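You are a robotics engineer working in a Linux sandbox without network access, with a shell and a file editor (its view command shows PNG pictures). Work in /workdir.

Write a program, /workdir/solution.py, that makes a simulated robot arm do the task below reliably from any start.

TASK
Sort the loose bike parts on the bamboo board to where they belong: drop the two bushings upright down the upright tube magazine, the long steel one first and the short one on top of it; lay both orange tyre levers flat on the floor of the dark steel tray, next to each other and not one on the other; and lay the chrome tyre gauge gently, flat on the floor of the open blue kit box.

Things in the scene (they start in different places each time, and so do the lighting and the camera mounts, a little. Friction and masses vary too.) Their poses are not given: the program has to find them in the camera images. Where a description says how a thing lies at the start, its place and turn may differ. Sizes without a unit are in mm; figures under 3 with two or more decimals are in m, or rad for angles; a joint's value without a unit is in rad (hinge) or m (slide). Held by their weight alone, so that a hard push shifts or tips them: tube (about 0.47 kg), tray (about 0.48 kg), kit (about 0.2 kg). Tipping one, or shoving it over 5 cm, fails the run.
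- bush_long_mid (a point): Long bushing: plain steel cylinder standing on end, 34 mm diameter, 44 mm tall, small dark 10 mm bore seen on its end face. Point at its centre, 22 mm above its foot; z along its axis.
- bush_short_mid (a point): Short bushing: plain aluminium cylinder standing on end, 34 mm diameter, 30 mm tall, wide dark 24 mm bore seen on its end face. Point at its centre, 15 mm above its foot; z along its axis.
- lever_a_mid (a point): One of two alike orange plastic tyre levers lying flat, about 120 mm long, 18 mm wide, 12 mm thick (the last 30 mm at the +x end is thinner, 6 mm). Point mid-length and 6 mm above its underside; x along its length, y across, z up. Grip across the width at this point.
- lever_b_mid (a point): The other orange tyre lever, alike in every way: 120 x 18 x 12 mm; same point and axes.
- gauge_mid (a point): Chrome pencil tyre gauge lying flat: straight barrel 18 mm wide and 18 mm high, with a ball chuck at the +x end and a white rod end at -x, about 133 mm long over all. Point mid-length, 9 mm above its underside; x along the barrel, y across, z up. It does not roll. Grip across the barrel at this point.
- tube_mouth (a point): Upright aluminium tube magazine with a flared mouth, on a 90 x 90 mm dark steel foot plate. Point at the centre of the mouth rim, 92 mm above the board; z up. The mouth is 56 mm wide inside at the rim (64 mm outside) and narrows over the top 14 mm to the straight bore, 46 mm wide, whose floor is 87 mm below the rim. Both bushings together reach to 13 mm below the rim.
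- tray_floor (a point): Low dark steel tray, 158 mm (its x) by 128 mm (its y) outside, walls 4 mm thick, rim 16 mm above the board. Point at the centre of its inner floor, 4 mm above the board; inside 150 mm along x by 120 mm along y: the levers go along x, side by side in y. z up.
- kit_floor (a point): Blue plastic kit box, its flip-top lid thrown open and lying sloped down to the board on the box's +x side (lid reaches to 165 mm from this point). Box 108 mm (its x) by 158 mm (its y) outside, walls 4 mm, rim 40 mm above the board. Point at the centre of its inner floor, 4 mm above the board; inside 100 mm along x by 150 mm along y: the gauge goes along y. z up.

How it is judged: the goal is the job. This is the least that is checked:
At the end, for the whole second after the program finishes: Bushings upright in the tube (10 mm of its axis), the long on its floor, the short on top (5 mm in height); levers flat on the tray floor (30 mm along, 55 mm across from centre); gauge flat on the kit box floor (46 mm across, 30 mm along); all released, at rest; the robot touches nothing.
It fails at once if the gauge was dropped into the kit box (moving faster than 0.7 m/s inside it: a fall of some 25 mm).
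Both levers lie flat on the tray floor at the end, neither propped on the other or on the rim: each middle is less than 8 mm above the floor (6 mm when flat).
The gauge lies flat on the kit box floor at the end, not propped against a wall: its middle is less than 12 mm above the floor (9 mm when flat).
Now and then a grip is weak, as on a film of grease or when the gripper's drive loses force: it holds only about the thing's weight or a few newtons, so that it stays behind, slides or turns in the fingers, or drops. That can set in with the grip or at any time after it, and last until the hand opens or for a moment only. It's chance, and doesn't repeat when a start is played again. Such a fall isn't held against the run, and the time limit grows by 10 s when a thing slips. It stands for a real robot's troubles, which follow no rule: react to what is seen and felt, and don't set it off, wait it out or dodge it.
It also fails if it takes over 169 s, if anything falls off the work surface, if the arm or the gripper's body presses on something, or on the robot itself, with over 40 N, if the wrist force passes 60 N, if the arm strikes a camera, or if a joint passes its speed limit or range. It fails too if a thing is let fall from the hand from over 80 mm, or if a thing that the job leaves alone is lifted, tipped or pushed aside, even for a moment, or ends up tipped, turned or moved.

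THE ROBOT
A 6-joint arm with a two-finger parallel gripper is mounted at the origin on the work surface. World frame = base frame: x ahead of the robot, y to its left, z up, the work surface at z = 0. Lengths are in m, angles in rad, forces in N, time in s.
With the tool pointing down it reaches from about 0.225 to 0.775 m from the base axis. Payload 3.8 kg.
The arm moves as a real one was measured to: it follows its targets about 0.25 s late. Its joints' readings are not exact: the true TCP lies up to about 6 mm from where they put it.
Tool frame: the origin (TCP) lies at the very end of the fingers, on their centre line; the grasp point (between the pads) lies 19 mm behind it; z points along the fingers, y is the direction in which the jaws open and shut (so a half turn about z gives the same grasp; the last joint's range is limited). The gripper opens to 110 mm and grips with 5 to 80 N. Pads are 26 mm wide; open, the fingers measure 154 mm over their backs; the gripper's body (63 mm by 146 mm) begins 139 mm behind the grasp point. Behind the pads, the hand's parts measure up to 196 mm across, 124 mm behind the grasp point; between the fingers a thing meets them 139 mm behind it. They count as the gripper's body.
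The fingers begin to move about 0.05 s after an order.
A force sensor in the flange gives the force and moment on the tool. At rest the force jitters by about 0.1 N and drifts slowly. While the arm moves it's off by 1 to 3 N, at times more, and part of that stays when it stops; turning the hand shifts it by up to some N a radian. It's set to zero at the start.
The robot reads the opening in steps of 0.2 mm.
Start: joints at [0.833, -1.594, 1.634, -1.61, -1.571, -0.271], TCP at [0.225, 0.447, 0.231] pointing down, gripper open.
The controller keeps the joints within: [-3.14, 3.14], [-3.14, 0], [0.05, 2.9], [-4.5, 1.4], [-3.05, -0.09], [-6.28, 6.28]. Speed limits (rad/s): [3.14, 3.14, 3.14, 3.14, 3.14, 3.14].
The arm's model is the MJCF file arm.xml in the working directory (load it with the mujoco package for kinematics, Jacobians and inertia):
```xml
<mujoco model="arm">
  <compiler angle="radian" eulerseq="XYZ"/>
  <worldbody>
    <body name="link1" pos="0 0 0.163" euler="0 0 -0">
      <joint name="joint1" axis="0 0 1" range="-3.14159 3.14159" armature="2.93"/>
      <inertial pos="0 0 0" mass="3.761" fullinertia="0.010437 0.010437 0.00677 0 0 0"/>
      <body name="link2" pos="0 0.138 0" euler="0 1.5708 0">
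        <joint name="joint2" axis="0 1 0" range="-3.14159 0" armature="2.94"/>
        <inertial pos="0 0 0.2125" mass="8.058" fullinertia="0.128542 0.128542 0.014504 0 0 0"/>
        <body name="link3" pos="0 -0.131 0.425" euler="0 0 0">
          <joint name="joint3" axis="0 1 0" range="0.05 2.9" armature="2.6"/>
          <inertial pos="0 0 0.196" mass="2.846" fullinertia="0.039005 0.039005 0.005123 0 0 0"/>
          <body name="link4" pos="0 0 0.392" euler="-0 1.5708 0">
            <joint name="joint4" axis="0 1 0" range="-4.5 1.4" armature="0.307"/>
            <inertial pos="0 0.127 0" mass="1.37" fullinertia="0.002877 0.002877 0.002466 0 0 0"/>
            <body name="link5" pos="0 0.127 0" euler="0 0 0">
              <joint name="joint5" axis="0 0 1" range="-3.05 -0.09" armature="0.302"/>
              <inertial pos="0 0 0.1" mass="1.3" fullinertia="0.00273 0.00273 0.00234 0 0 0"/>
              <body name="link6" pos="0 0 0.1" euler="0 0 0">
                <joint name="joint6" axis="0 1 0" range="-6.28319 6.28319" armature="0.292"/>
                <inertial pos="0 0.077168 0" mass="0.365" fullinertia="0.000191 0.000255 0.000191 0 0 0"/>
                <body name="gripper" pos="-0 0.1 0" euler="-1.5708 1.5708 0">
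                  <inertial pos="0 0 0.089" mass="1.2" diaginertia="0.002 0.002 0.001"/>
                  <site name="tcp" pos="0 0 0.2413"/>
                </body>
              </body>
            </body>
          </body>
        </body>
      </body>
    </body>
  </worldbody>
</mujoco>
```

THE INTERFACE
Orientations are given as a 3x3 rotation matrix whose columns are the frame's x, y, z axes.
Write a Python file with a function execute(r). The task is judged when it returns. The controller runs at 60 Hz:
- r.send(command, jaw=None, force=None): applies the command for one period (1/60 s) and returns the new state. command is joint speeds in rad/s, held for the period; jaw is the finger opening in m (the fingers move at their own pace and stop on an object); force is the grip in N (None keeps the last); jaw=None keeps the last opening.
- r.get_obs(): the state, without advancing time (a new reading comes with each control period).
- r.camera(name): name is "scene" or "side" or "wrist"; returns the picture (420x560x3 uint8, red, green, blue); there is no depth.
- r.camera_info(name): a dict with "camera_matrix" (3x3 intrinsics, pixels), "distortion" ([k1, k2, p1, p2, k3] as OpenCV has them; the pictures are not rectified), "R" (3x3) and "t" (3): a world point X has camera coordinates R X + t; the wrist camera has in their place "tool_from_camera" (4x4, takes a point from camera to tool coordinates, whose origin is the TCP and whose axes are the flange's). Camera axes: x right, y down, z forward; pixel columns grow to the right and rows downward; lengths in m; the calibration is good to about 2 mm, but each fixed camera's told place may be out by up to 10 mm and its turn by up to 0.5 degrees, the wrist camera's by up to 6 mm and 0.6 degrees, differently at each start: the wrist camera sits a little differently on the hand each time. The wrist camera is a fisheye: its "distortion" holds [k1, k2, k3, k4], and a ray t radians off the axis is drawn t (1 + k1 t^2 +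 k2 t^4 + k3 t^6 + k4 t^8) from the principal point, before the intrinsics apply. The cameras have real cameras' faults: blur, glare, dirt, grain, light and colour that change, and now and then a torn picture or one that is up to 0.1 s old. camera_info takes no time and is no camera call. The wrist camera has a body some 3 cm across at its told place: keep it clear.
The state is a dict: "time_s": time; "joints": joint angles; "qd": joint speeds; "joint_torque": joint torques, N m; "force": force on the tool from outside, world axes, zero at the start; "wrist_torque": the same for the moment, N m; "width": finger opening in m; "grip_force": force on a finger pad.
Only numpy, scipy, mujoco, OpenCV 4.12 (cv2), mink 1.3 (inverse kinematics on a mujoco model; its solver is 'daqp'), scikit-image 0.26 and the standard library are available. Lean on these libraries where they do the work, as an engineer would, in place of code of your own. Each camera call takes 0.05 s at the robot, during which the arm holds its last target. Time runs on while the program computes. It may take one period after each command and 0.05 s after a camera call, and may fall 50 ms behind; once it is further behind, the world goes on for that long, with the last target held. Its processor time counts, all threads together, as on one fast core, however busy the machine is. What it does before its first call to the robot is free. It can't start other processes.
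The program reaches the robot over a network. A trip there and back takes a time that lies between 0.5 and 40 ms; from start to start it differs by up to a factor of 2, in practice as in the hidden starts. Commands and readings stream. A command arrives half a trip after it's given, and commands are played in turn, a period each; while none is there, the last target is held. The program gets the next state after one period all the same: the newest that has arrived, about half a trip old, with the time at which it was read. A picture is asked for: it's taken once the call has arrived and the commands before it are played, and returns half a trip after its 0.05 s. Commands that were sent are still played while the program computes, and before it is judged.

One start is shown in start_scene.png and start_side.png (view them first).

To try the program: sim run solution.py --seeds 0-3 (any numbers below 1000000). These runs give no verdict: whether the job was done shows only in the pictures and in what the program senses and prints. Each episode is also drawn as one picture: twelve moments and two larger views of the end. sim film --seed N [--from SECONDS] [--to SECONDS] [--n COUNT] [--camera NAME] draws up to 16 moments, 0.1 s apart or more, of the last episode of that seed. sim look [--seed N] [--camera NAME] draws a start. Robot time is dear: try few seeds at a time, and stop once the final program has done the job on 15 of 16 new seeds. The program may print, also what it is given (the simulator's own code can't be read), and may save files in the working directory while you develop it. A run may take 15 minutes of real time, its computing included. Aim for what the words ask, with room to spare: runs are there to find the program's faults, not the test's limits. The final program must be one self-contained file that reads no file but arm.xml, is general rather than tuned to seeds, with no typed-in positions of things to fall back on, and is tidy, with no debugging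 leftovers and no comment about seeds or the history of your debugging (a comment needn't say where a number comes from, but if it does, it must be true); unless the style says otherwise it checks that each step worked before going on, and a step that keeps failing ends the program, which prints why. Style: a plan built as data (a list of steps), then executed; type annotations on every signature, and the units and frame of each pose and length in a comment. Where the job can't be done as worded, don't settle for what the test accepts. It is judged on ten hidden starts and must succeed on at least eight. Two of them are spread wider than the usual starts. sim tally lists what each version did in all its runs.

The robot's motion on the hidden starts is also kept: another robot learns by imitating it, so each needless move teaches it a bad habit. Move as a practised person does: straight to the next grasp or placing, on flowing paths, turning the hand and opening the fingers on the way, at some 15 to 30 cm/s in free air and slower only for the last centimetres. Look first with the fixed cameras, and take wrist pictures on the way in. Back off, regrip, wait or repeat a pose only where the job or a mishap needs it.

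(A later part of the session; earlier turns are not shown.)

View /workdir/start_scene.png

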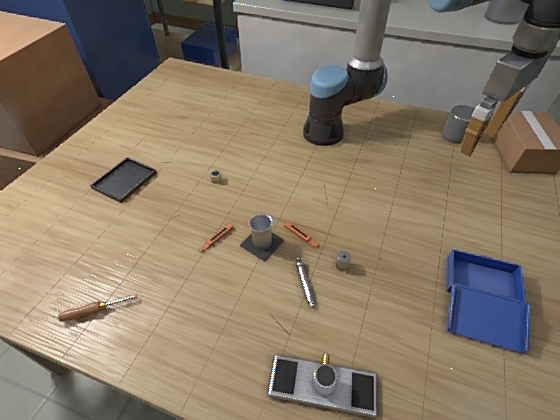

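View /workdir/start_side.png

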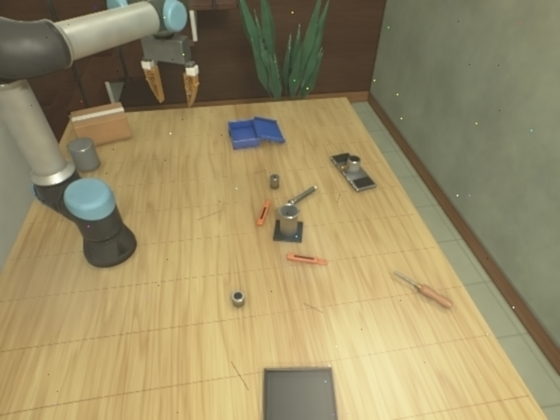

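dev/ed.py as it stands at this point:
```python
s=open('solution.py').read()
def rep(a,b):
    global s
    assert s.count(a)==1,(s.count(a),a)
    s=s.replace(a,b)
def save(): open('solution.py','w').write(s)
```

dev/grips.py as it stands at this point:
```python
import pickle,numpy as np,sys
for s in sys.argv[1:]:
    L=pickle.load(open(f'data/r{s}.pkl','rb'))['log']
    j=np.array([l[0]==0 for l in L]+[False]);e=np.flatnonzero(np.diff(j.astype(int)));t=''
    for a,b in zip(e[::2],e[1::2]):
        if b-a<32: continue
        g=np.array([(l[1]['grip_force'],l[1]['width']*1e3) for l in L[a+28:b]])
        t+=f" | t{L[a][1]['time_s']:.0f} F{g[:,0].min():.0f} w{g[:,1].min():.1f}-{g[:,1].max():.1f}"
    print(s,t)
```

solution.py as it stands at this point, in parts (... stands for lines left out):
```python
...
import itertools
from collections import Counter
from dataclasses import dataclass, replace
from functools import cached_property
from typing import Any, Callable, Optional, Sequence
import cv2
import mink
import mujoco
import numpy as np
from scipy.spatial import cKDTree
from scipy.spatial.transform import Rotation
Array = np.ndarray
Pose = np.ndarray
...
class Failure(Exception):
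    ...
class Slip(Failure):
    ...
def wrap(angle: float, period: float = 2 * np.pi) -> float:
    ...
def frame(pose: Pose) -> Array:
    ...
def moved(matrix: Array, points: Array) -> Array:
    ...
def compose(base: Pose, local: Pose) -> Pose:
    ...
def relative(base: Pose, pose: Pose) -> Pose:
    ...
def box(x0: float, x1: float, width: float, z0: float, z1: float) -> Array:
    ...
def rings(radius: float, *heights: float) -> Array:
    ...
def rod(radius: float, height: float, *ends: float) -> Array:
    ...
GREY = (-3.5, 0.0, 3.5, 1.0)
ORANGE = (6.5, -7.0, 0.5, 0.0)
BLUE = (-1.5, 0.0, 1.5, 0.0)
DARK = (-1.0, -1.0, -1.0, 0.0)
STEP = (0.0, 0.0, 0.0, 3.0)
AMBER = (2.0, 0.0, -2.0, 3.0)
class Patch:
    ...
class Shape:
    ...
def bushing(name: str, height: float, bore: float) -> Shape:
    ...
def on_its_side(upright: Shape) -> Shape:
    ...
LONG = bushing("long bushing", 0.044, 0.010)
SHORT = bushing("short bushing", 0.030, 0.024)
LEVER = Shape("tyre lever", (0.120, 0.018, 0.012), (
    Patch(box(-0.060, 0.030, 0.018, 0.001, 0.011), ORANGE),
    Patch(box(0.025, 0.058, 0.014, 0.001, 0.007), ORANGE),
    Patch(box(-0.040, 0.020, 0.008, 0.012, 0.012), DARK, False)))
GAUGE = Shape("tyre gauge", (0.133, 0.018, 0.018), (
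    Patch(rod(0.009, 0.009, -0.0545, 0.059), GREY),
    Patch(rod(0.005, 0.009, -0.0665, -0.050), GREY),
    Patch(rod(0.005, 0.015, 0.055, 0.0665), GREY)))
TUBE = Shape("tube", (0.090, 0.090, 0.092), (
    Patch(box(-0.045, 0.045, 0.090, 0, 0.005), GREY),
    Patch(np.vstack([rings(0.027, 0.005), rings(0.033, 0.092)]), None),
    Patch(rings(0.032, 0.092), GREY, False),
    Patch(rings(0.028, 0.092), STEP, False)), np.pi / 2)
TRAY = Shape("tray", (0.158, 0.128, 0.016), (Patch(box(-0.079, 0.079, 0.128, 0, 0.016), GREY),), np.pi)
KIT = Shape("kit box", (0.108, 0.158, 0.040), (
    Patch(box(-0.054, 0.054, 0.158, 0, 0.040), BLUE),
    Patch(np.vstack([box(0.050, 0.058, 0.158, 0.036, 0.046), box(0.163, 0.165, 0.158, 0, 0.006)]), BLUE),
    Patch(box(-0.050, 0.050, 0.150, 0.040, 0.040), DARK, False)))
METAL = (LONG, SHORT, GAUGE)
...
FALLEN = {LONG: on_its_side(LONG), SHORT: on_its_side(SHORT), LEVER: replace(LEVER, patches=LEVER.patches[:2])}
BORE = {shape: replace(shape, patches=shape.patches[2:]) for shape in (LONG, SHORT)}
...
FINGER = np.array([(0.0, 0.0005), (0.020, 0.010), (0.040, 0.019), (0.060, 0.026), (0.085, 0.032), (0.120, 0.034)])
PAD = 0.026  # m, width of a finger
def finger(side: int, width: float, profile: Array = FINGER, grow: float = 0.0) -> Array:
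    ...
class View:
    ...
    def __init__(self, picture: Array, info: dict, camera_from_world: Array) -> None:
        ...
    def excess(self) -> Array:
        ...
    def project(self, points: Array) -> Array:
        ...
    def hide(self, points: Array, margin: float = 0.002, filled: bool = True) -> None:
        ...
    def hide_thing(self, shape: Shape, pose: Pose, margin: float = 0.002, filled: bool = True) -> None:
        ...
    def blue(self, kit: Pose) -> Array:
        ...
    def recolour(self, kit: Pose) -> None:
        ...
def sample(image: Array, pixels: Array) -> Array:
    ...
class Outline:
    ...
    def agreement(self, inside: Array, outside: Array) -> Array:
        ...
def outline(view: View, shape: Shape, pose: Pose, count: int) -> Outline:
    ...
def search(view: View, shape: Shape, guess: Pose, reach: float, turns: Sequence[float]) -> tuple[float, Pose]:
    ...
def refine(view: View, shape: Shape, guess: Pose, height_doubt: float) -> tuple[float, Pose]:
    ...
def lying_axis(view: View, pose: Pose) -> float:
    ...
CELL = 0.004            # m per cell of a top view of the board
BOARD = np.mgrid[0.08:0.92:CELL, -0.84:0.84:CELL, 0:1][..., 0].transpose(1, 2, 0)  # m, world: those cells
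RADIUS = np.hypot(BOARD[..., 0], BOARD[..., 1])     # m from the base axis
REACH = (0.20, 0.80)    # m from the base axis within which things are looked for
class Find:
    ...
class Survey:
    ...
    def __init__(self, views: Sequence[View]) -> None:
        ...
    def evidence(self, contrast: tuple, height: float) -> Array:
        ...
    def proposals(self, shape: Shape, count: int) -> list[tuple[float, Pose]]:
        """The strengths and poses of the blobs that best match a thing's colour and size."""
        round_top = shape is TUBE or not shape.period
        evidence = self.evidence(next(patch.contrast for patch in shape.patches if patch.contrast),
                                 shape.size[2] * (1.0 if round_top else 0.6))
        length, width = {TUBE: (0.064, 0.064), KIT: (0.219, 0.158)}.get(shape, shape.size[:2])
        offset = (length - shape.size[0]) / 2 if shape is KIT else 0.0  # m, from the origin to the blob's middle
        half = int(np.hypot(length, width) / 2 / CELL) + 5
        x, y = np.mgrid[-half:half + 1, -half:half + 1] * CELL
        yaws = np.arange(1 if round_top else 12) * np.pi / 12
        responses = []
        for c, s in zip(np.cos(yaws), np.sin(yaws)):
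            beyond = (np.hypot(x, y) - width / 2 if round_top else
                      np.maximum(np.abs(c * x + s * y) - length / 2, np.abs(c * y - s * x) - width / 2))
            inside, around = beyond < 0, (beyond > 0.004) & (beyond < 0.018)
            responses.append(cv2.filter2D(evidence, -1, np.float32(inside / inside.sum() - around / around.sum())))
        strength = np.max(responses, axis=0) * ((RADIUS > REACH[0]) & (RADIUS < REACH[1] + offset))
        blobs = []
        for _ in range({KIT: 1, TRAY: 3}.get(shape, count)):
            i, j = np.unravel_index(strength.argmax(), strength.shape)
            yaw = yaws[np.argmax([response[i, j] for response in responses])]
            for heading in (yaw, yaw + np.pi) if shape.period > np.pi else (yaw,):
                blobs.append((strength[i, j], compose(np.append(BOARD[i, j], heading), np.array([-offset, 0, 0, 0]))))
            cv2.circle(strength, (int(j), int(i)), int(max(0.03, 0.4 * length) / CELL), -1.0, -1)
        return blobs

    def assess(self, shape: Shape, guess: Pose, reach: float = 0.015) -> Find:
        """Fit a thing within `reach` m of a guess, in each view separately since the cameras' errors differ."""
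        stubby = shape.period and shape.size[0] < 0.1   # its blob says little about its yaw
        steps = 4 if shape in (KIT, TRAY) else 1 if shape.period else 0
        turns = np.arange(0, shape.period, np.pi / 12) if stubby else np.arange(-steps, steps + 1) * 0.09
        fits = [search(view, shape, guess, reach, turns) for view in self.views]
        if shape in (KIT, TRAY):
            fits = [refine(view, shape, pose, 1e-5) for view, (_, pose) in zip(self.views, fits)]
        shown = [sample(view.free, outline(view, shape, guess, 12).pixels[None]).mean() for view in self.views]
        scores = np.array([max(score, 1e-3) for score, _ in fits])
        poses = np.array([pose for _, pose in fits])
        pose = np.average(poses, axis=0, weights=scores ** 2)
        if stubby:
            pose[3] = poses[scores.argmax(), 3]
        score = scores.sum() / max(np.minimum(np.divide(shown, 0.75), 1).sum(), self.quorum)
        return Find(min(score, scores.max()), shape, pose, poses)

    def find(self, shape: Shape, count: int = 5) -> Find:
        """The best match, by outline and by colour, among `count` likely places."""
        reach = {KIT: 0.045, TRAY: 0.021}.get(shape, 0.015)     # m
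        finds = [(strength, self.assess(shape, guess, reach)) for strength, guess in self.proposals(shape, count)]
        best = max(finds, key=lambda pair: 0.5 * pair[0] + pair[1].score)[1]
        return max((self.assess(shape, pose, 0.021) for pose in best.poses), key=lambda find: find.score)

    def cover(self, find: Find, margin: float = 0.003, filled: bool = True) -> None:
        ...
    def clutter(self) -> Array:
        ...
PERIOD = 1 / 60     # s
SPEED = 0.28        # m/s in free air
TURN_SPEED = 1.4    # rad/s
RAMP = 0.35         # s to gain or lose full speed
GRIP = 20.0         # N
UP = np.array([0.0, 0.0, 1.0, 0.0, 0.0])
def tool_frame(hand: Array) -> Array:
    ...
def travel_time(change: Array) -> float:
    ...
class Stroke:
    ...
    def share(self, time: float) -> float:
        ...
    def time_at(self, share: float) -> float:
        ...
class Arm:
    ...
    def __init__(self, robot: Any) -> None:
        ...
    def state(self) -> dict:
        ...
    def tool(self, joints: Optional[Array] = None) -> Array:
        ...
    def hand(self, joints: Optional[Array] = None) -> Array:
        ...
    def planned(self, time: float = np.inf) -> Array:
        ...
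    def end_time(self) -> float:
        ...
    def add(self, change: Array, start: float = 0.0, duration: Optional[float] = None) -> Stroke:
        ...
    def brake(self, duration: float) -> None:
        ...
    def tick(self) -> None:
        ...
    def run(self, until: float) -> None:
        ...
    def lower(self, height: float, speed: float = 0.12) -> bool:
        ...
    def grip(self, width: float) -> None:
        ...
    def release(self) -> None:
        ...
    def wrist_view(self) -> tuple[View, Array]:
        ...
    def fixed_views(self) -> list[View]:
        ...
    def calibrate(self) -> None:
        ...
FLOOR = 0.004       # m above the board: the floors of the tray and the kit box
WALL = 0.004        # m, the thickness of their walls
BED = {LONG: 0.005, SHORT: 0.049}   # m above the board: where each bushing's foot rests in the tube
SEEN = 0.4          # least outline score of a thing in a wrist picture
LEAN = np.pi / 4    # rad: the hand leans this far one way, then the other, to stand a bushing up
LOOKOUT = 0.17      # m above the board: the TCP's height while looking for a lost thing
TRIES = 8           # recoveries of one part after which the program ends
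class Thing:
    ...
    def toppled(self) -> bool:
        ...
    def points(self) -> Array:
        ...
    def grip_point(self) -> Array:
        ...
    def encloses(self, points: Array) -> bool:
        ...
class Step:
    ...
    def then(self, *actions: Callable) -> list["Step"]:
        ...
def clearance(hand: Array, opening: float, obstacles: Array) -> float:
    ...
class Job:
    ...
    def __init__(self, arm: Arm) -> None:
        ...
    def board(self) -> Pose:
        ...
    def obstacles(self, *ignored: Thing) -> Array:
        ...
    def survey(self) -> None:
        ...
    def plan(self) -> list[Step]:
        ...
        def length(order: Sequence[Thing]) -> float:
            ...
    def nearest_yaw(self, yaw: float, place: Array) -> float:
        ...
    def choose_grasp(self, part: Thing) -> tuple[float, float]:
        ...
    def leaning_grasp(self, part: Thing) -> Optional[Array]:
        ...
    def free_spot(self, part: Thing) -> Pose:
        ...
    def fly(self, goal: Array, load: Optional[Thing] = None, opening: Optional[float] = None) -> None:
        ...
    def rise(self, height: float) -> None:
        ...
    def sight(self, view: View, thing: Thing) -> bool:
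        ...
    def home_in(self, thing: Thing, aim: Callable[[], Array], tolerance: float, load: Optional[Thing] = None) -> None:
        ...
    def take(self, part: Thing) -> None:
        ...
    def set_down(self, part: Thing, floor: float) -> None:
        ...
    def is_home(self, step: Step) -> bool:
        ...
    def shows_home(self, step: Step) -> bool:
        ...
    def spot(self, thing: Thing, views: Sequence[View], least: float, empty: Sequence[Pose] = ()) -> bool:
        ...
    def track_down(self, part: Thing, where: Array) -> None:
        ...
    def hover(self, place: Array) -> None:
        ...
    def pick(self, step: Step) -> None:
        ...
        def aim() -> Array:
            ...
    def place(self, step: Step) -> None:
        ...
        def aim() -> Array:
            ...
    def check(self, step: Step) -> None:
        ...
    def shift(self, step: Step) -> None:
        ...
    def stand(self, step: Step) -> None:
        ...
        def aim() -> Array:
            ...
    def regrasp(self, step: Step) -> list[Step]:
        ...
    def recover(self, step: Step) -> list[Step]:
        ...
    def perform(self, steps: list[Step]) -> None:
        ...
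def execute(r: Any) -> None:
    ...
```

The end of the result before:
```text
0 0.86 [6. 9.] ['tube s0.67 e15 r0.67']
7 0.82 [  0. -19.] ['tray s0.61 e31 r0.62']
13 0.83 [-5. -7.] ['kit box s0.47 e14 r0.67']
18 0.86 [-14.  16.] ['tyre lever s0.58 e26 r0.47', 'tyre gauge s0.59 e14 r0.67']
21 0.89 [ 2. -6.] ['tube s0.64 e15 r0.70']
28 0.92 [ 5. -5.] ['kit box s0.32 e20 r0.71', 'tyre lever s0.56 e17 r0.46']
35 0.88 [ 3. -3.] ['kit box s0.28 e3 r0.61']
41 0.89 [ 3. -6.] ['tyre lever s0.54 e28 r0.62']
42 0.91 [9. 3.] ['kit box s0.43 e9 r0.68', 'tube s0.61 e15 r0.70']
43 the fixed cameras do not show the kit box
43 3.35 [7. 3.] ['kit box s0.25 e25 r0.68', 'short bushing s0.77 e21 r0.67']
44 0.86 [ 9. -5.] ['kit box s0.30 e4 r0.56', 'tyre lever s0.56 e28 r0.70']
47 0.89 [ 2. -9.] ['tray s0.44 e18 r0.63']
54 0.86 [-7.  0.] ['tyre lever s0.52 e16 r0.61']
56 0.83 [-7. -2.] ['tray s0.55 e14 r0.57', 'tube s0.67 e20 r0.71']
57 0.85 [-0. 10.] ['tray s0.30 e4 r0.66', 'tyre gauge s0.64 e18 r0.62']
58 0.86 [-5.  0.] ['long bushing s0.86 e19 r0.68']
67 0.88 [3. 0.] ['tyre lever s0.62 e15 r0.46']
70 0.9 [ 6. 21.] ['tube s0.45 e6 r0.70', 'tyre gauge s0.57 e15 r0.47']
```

```bash
cd /workdir; OPENBLAS_NUM_THREADS=1 python dev/t4.py 28 35 43 44 57 47 >/dev/null
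```

View /workdir/pics/w.png

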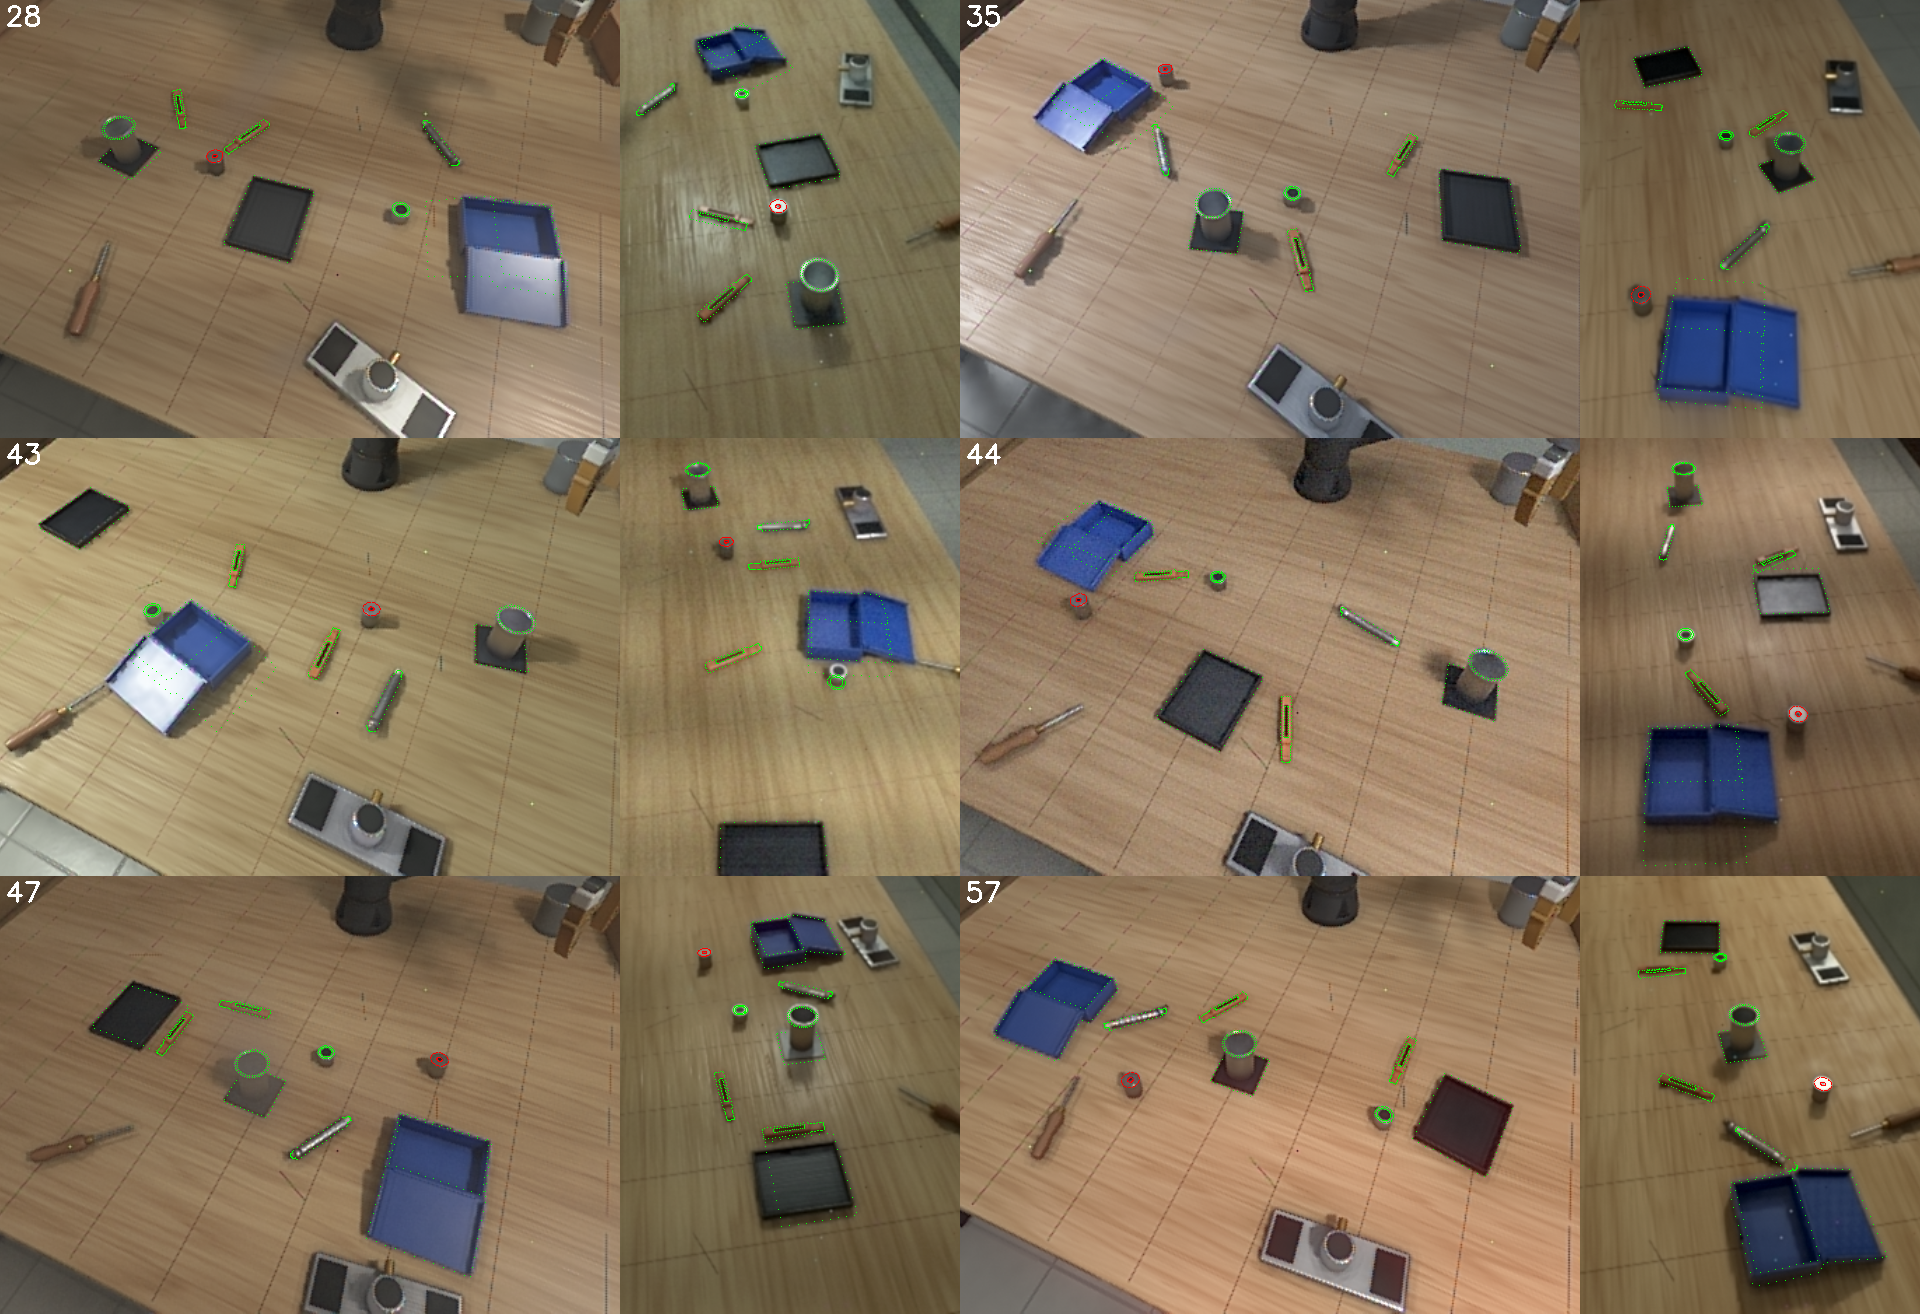

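```bash
cd /workdir; PYTHONPATH=dev python - <<'E'
import ed
from ed import *
rep('''        if shape in (KIT, TRAY):
            fits = [refine(view, shape, pose, 1e-5) for view, (_, pose) in zip(self.views, fits)]
''','')
rep("steps = 4 if shape in (KIT, TRAY)","steps = 3 if shape in (KIT, TRAY)")
rep("{KIT: 0.045, TRAY: 0.021}","{KIT: 0.033, TRAY: 0.018}")
rep("for heading in (yaw, yaw + np.pi) if shape.period > np.pi else (yaw,):","for heading in yaw + np.arange(0, shape.period or 1, np.pi / 2 if shape in (KIT, TRAY) else np.pi):")
rep("weights=scores ** 2","weights=scores ** 3")
save()
E
OPENBLAS_NUM_THREADS=1 python dev/t4.py
```

View /workdir/pics/w.png

```text
0 0.74 [6. 7.] ['tube s0.67 e16 r0.67']
3 0.77 [ 10. -21.] ['tube s0.62 e15 r0.62']
8 0.78 [ -3. -15.] ['tray s0.62 e19 r0.69']
13 0.84 [-6. -7.] ['tube s0.56 e15 r0.66']
15 0.82 [-16.  -7.] ['tyre lever s0.54 e14 r0.71']
18 0.81 [-16.  12.] ['tyre lever s0.58 e31 r0.48']
21 0.78 [ 2. -6.] ['tube s0.64 e15 r0.70']
28 0.78 [ 6. -5.] ['tyre lever s0.56 e17 r0.46']
36 0.7 [18.  0.] ['tray s0.66 e15 r0.72']
40 0.76 [ 5. 18.] ['tube s0.55 e15 r0.65']
41 0.74 [ 3. -6.] ['tyre lever s0.54 e28 r0.62']
42 0.73 [9. 3.] ['tray s0.63 e19 r0.58', 'tube s0.61 e15 r0.70']
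44 0.77 [ 9. -5.] ['tyre lever s0.55 e28 r0.70']
54 0.81 [-7. -2.] ['tyre lever s0.52 e17 r0.61']
56 0.79 [-7. -2.] ['tube s0.67 e20 r0.71']
57 0.82 [0. 9.] ['tray s0.54 e22 r0.66', 'tyre lever s0.65 e15 r0.51', 'tyre gauge s0.64 e19 r0.62']
65 0.78 [ -6. -15.] ['tray s0.66 e17 r0.58']
67 0.71 [3. 0.] ['tyre lever s0.62 e15 r0.46']
69 0.72 [3. 3.] ['tray s0.54 e15 r0.65']
70 0.66 [ 6. 21.] ['tray s0.62 e20 r0.59', 'tube s0.45 e6 r0.70', 'tyre gauge s0.57 e15 r0.47']
71 0.71 [13.  3.] ['tray s0.61 e15 r0.54']
72 0.73 [ 6. -6.] ['tray s0.62 e24 r0.71', 'tube s0.62 e15 r0.62']
```

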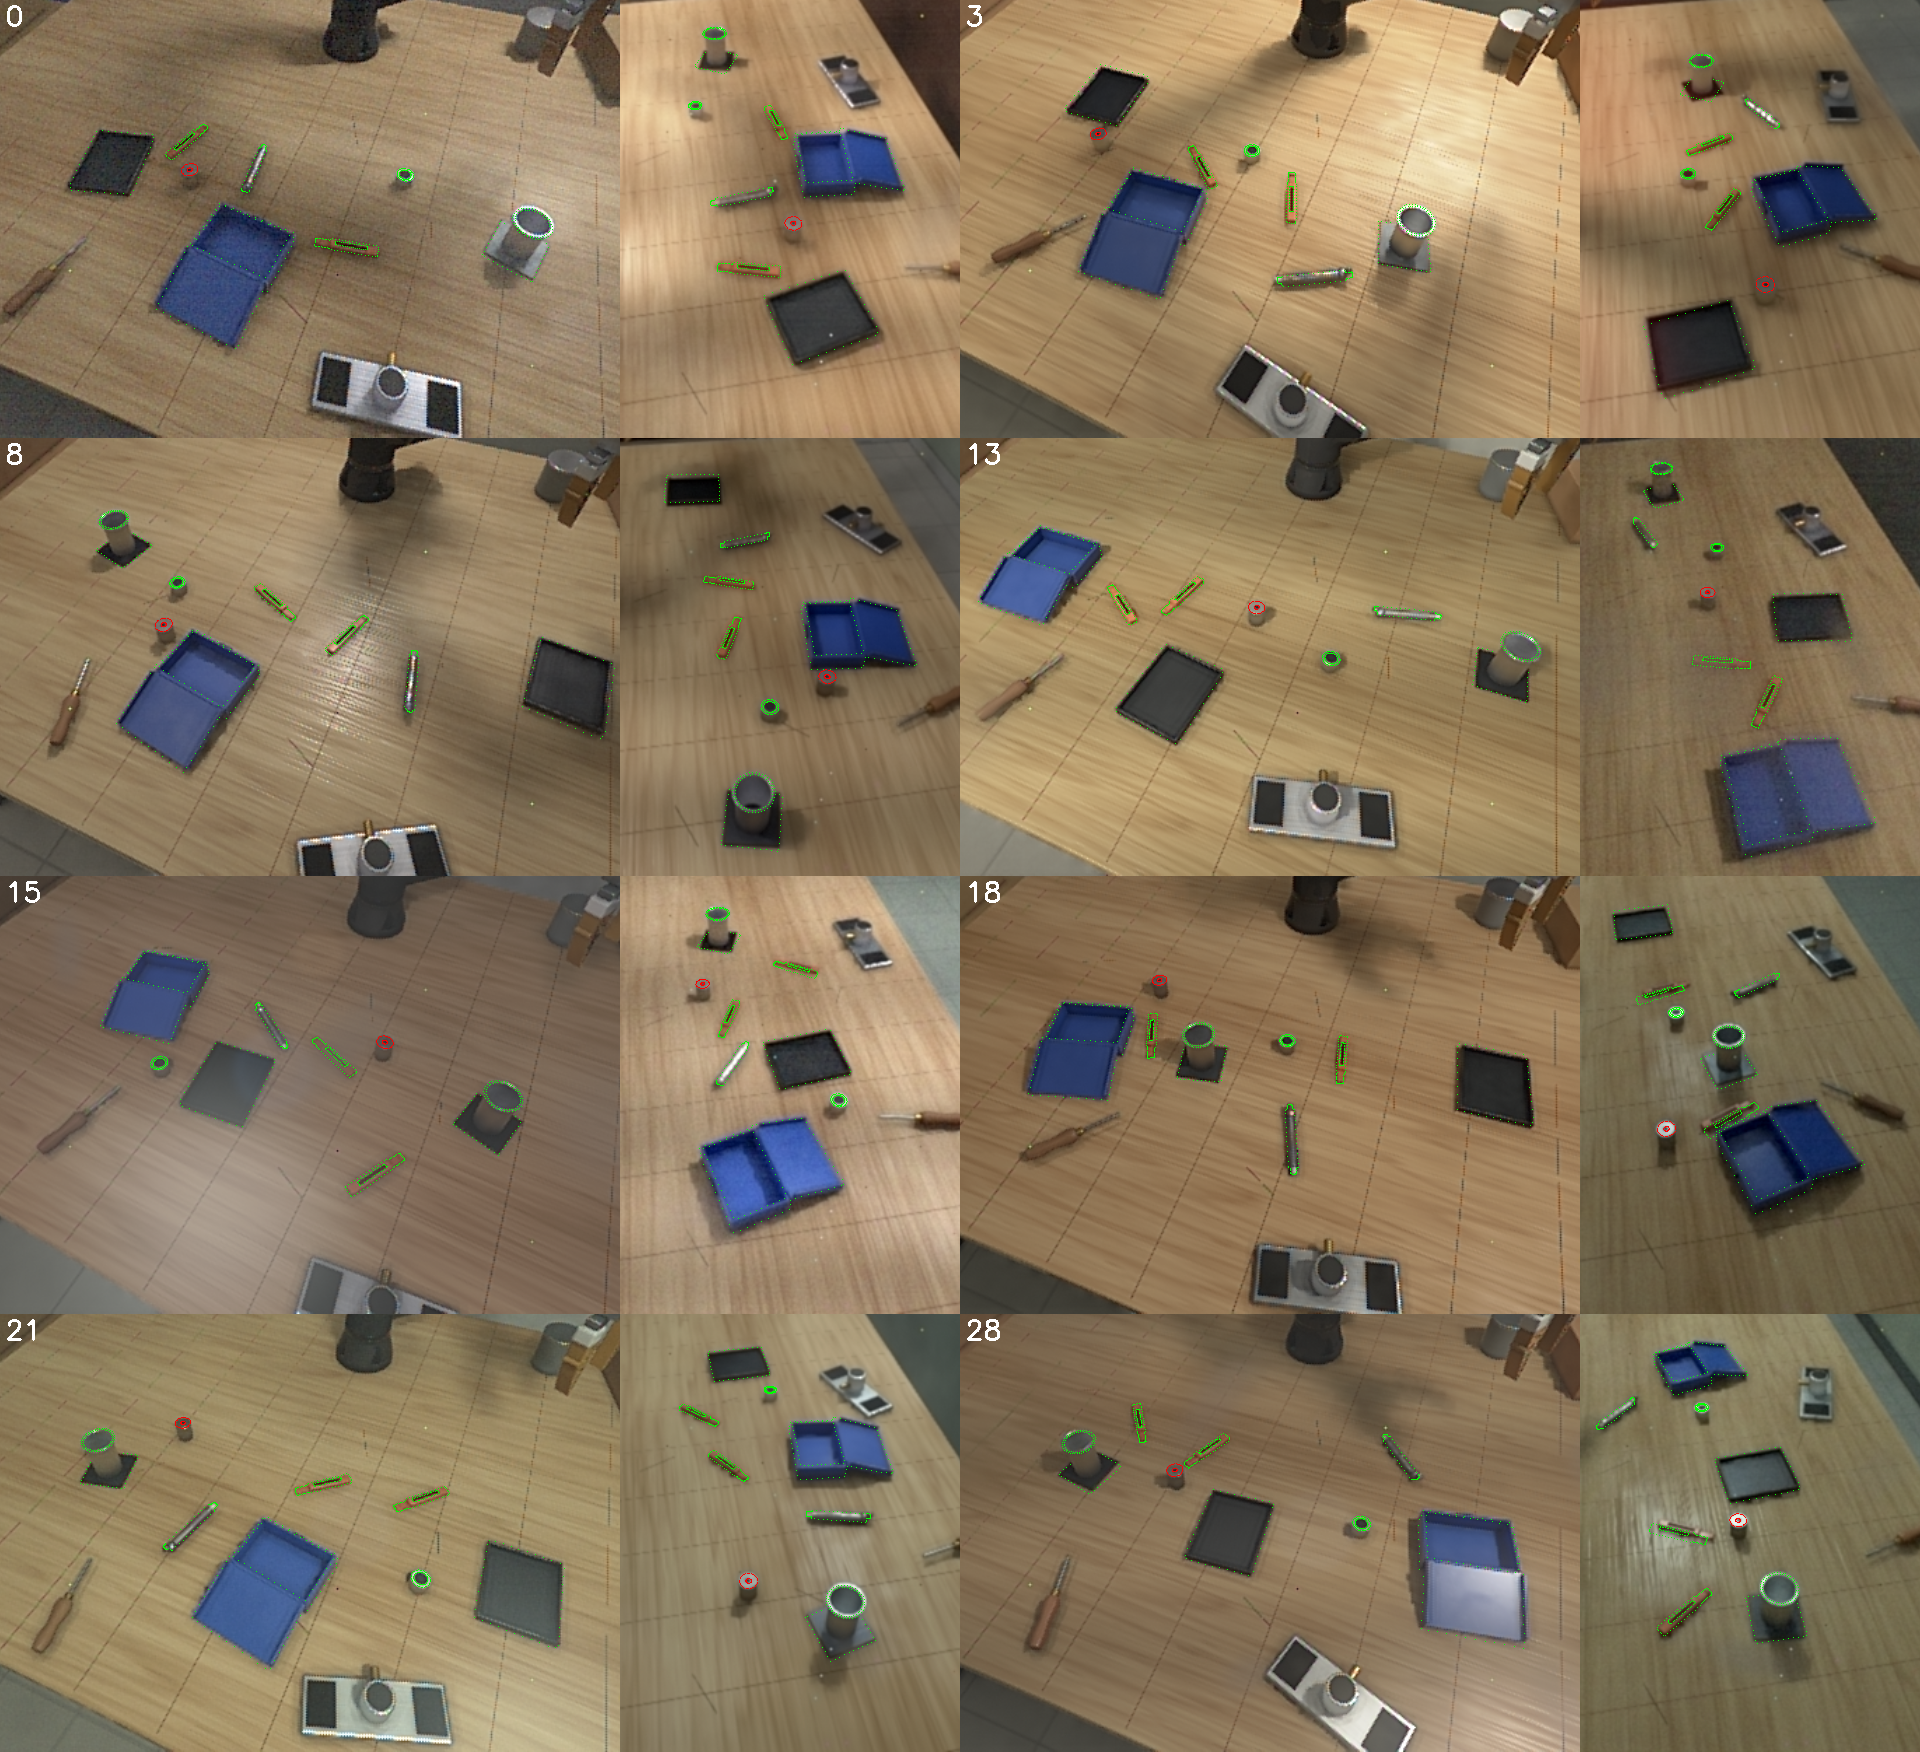

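```bash
cd /workdir; cat > dev/t5.py <<'E'
import sys,pickle,re;sys.path.insert(0,'.')
from solution import *
out=[]
for s in(104,100,103):
    d=pickle.load(open(f'data/r{s}.pkl','rb'));P=d['pics']
    class R:
        k=0;o=P[0][2]
        def get_obs(s):return s.o
        def camera_info(s,n):return d['info'][n]
        def camera(s,n):s.o=P[s.k][2];s.k+=1;return P[s.k-1][1]
    r=R();a=Arm(r);a.calibrate();j=Job(a);j.survey()
    for k in range(4,len(P)):
        o=P[k][2]
        for th in j.things[0],j.things[2]:
            if P[k][0]!='wrist' or np.linalg.norm(a.hand(o['joints'])[:2]-th.pose[:2])>.06:continue
            r.k=k;a.states=[l[1] for l in d['log'] if l[1]['time_s']<o['time_s']-.01];v,h=a.wrist_view()
            if o['grip_force']>5:v.hide_thing(*((LONG,compose(h,np.array([0,0,-.026,0]))) if th.kind is TUBE else(GAUGE,compose(h,np.array([0,0,-.004,0])))))
            ok=j.sight(v,th);e=outline(v,th.shape,th.pose+j.board,50);f=sample(v.free,e.pixels[None])[0]
            z=2.4 if th.kind is TUBE else 1;x0,y0=(205,140) if z>1 else(110,50)
            im=cv2.resize(P[k][1][y0:,x0:],None,fx=z,fy=z)[:300,:300].copy()
            for u in e.pixels[f>0]:cv2.circle(im,tuple(((u-[x0,y0]+.5)*z-.5).round().astype(int)),0,(0,255,0),-1)
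            cv2.putText(im,f'{s} {ok} {search(v,th.shape,th.pose+j.board,0,(0,))[0]:.2f} vis{f.mean():.2f}',(3,14),0,.5,(255,255,255));out.append(im)
out+=[out[0]*0]*(-len(out)%6)
cv2.imwrite('pics/w.png',np.vstack([np.hstack(out[i:i+6]) for i in range(0,24,6)])[...,::-1])
E
python dev/t5.py
```

View /workdir/pics/w.png

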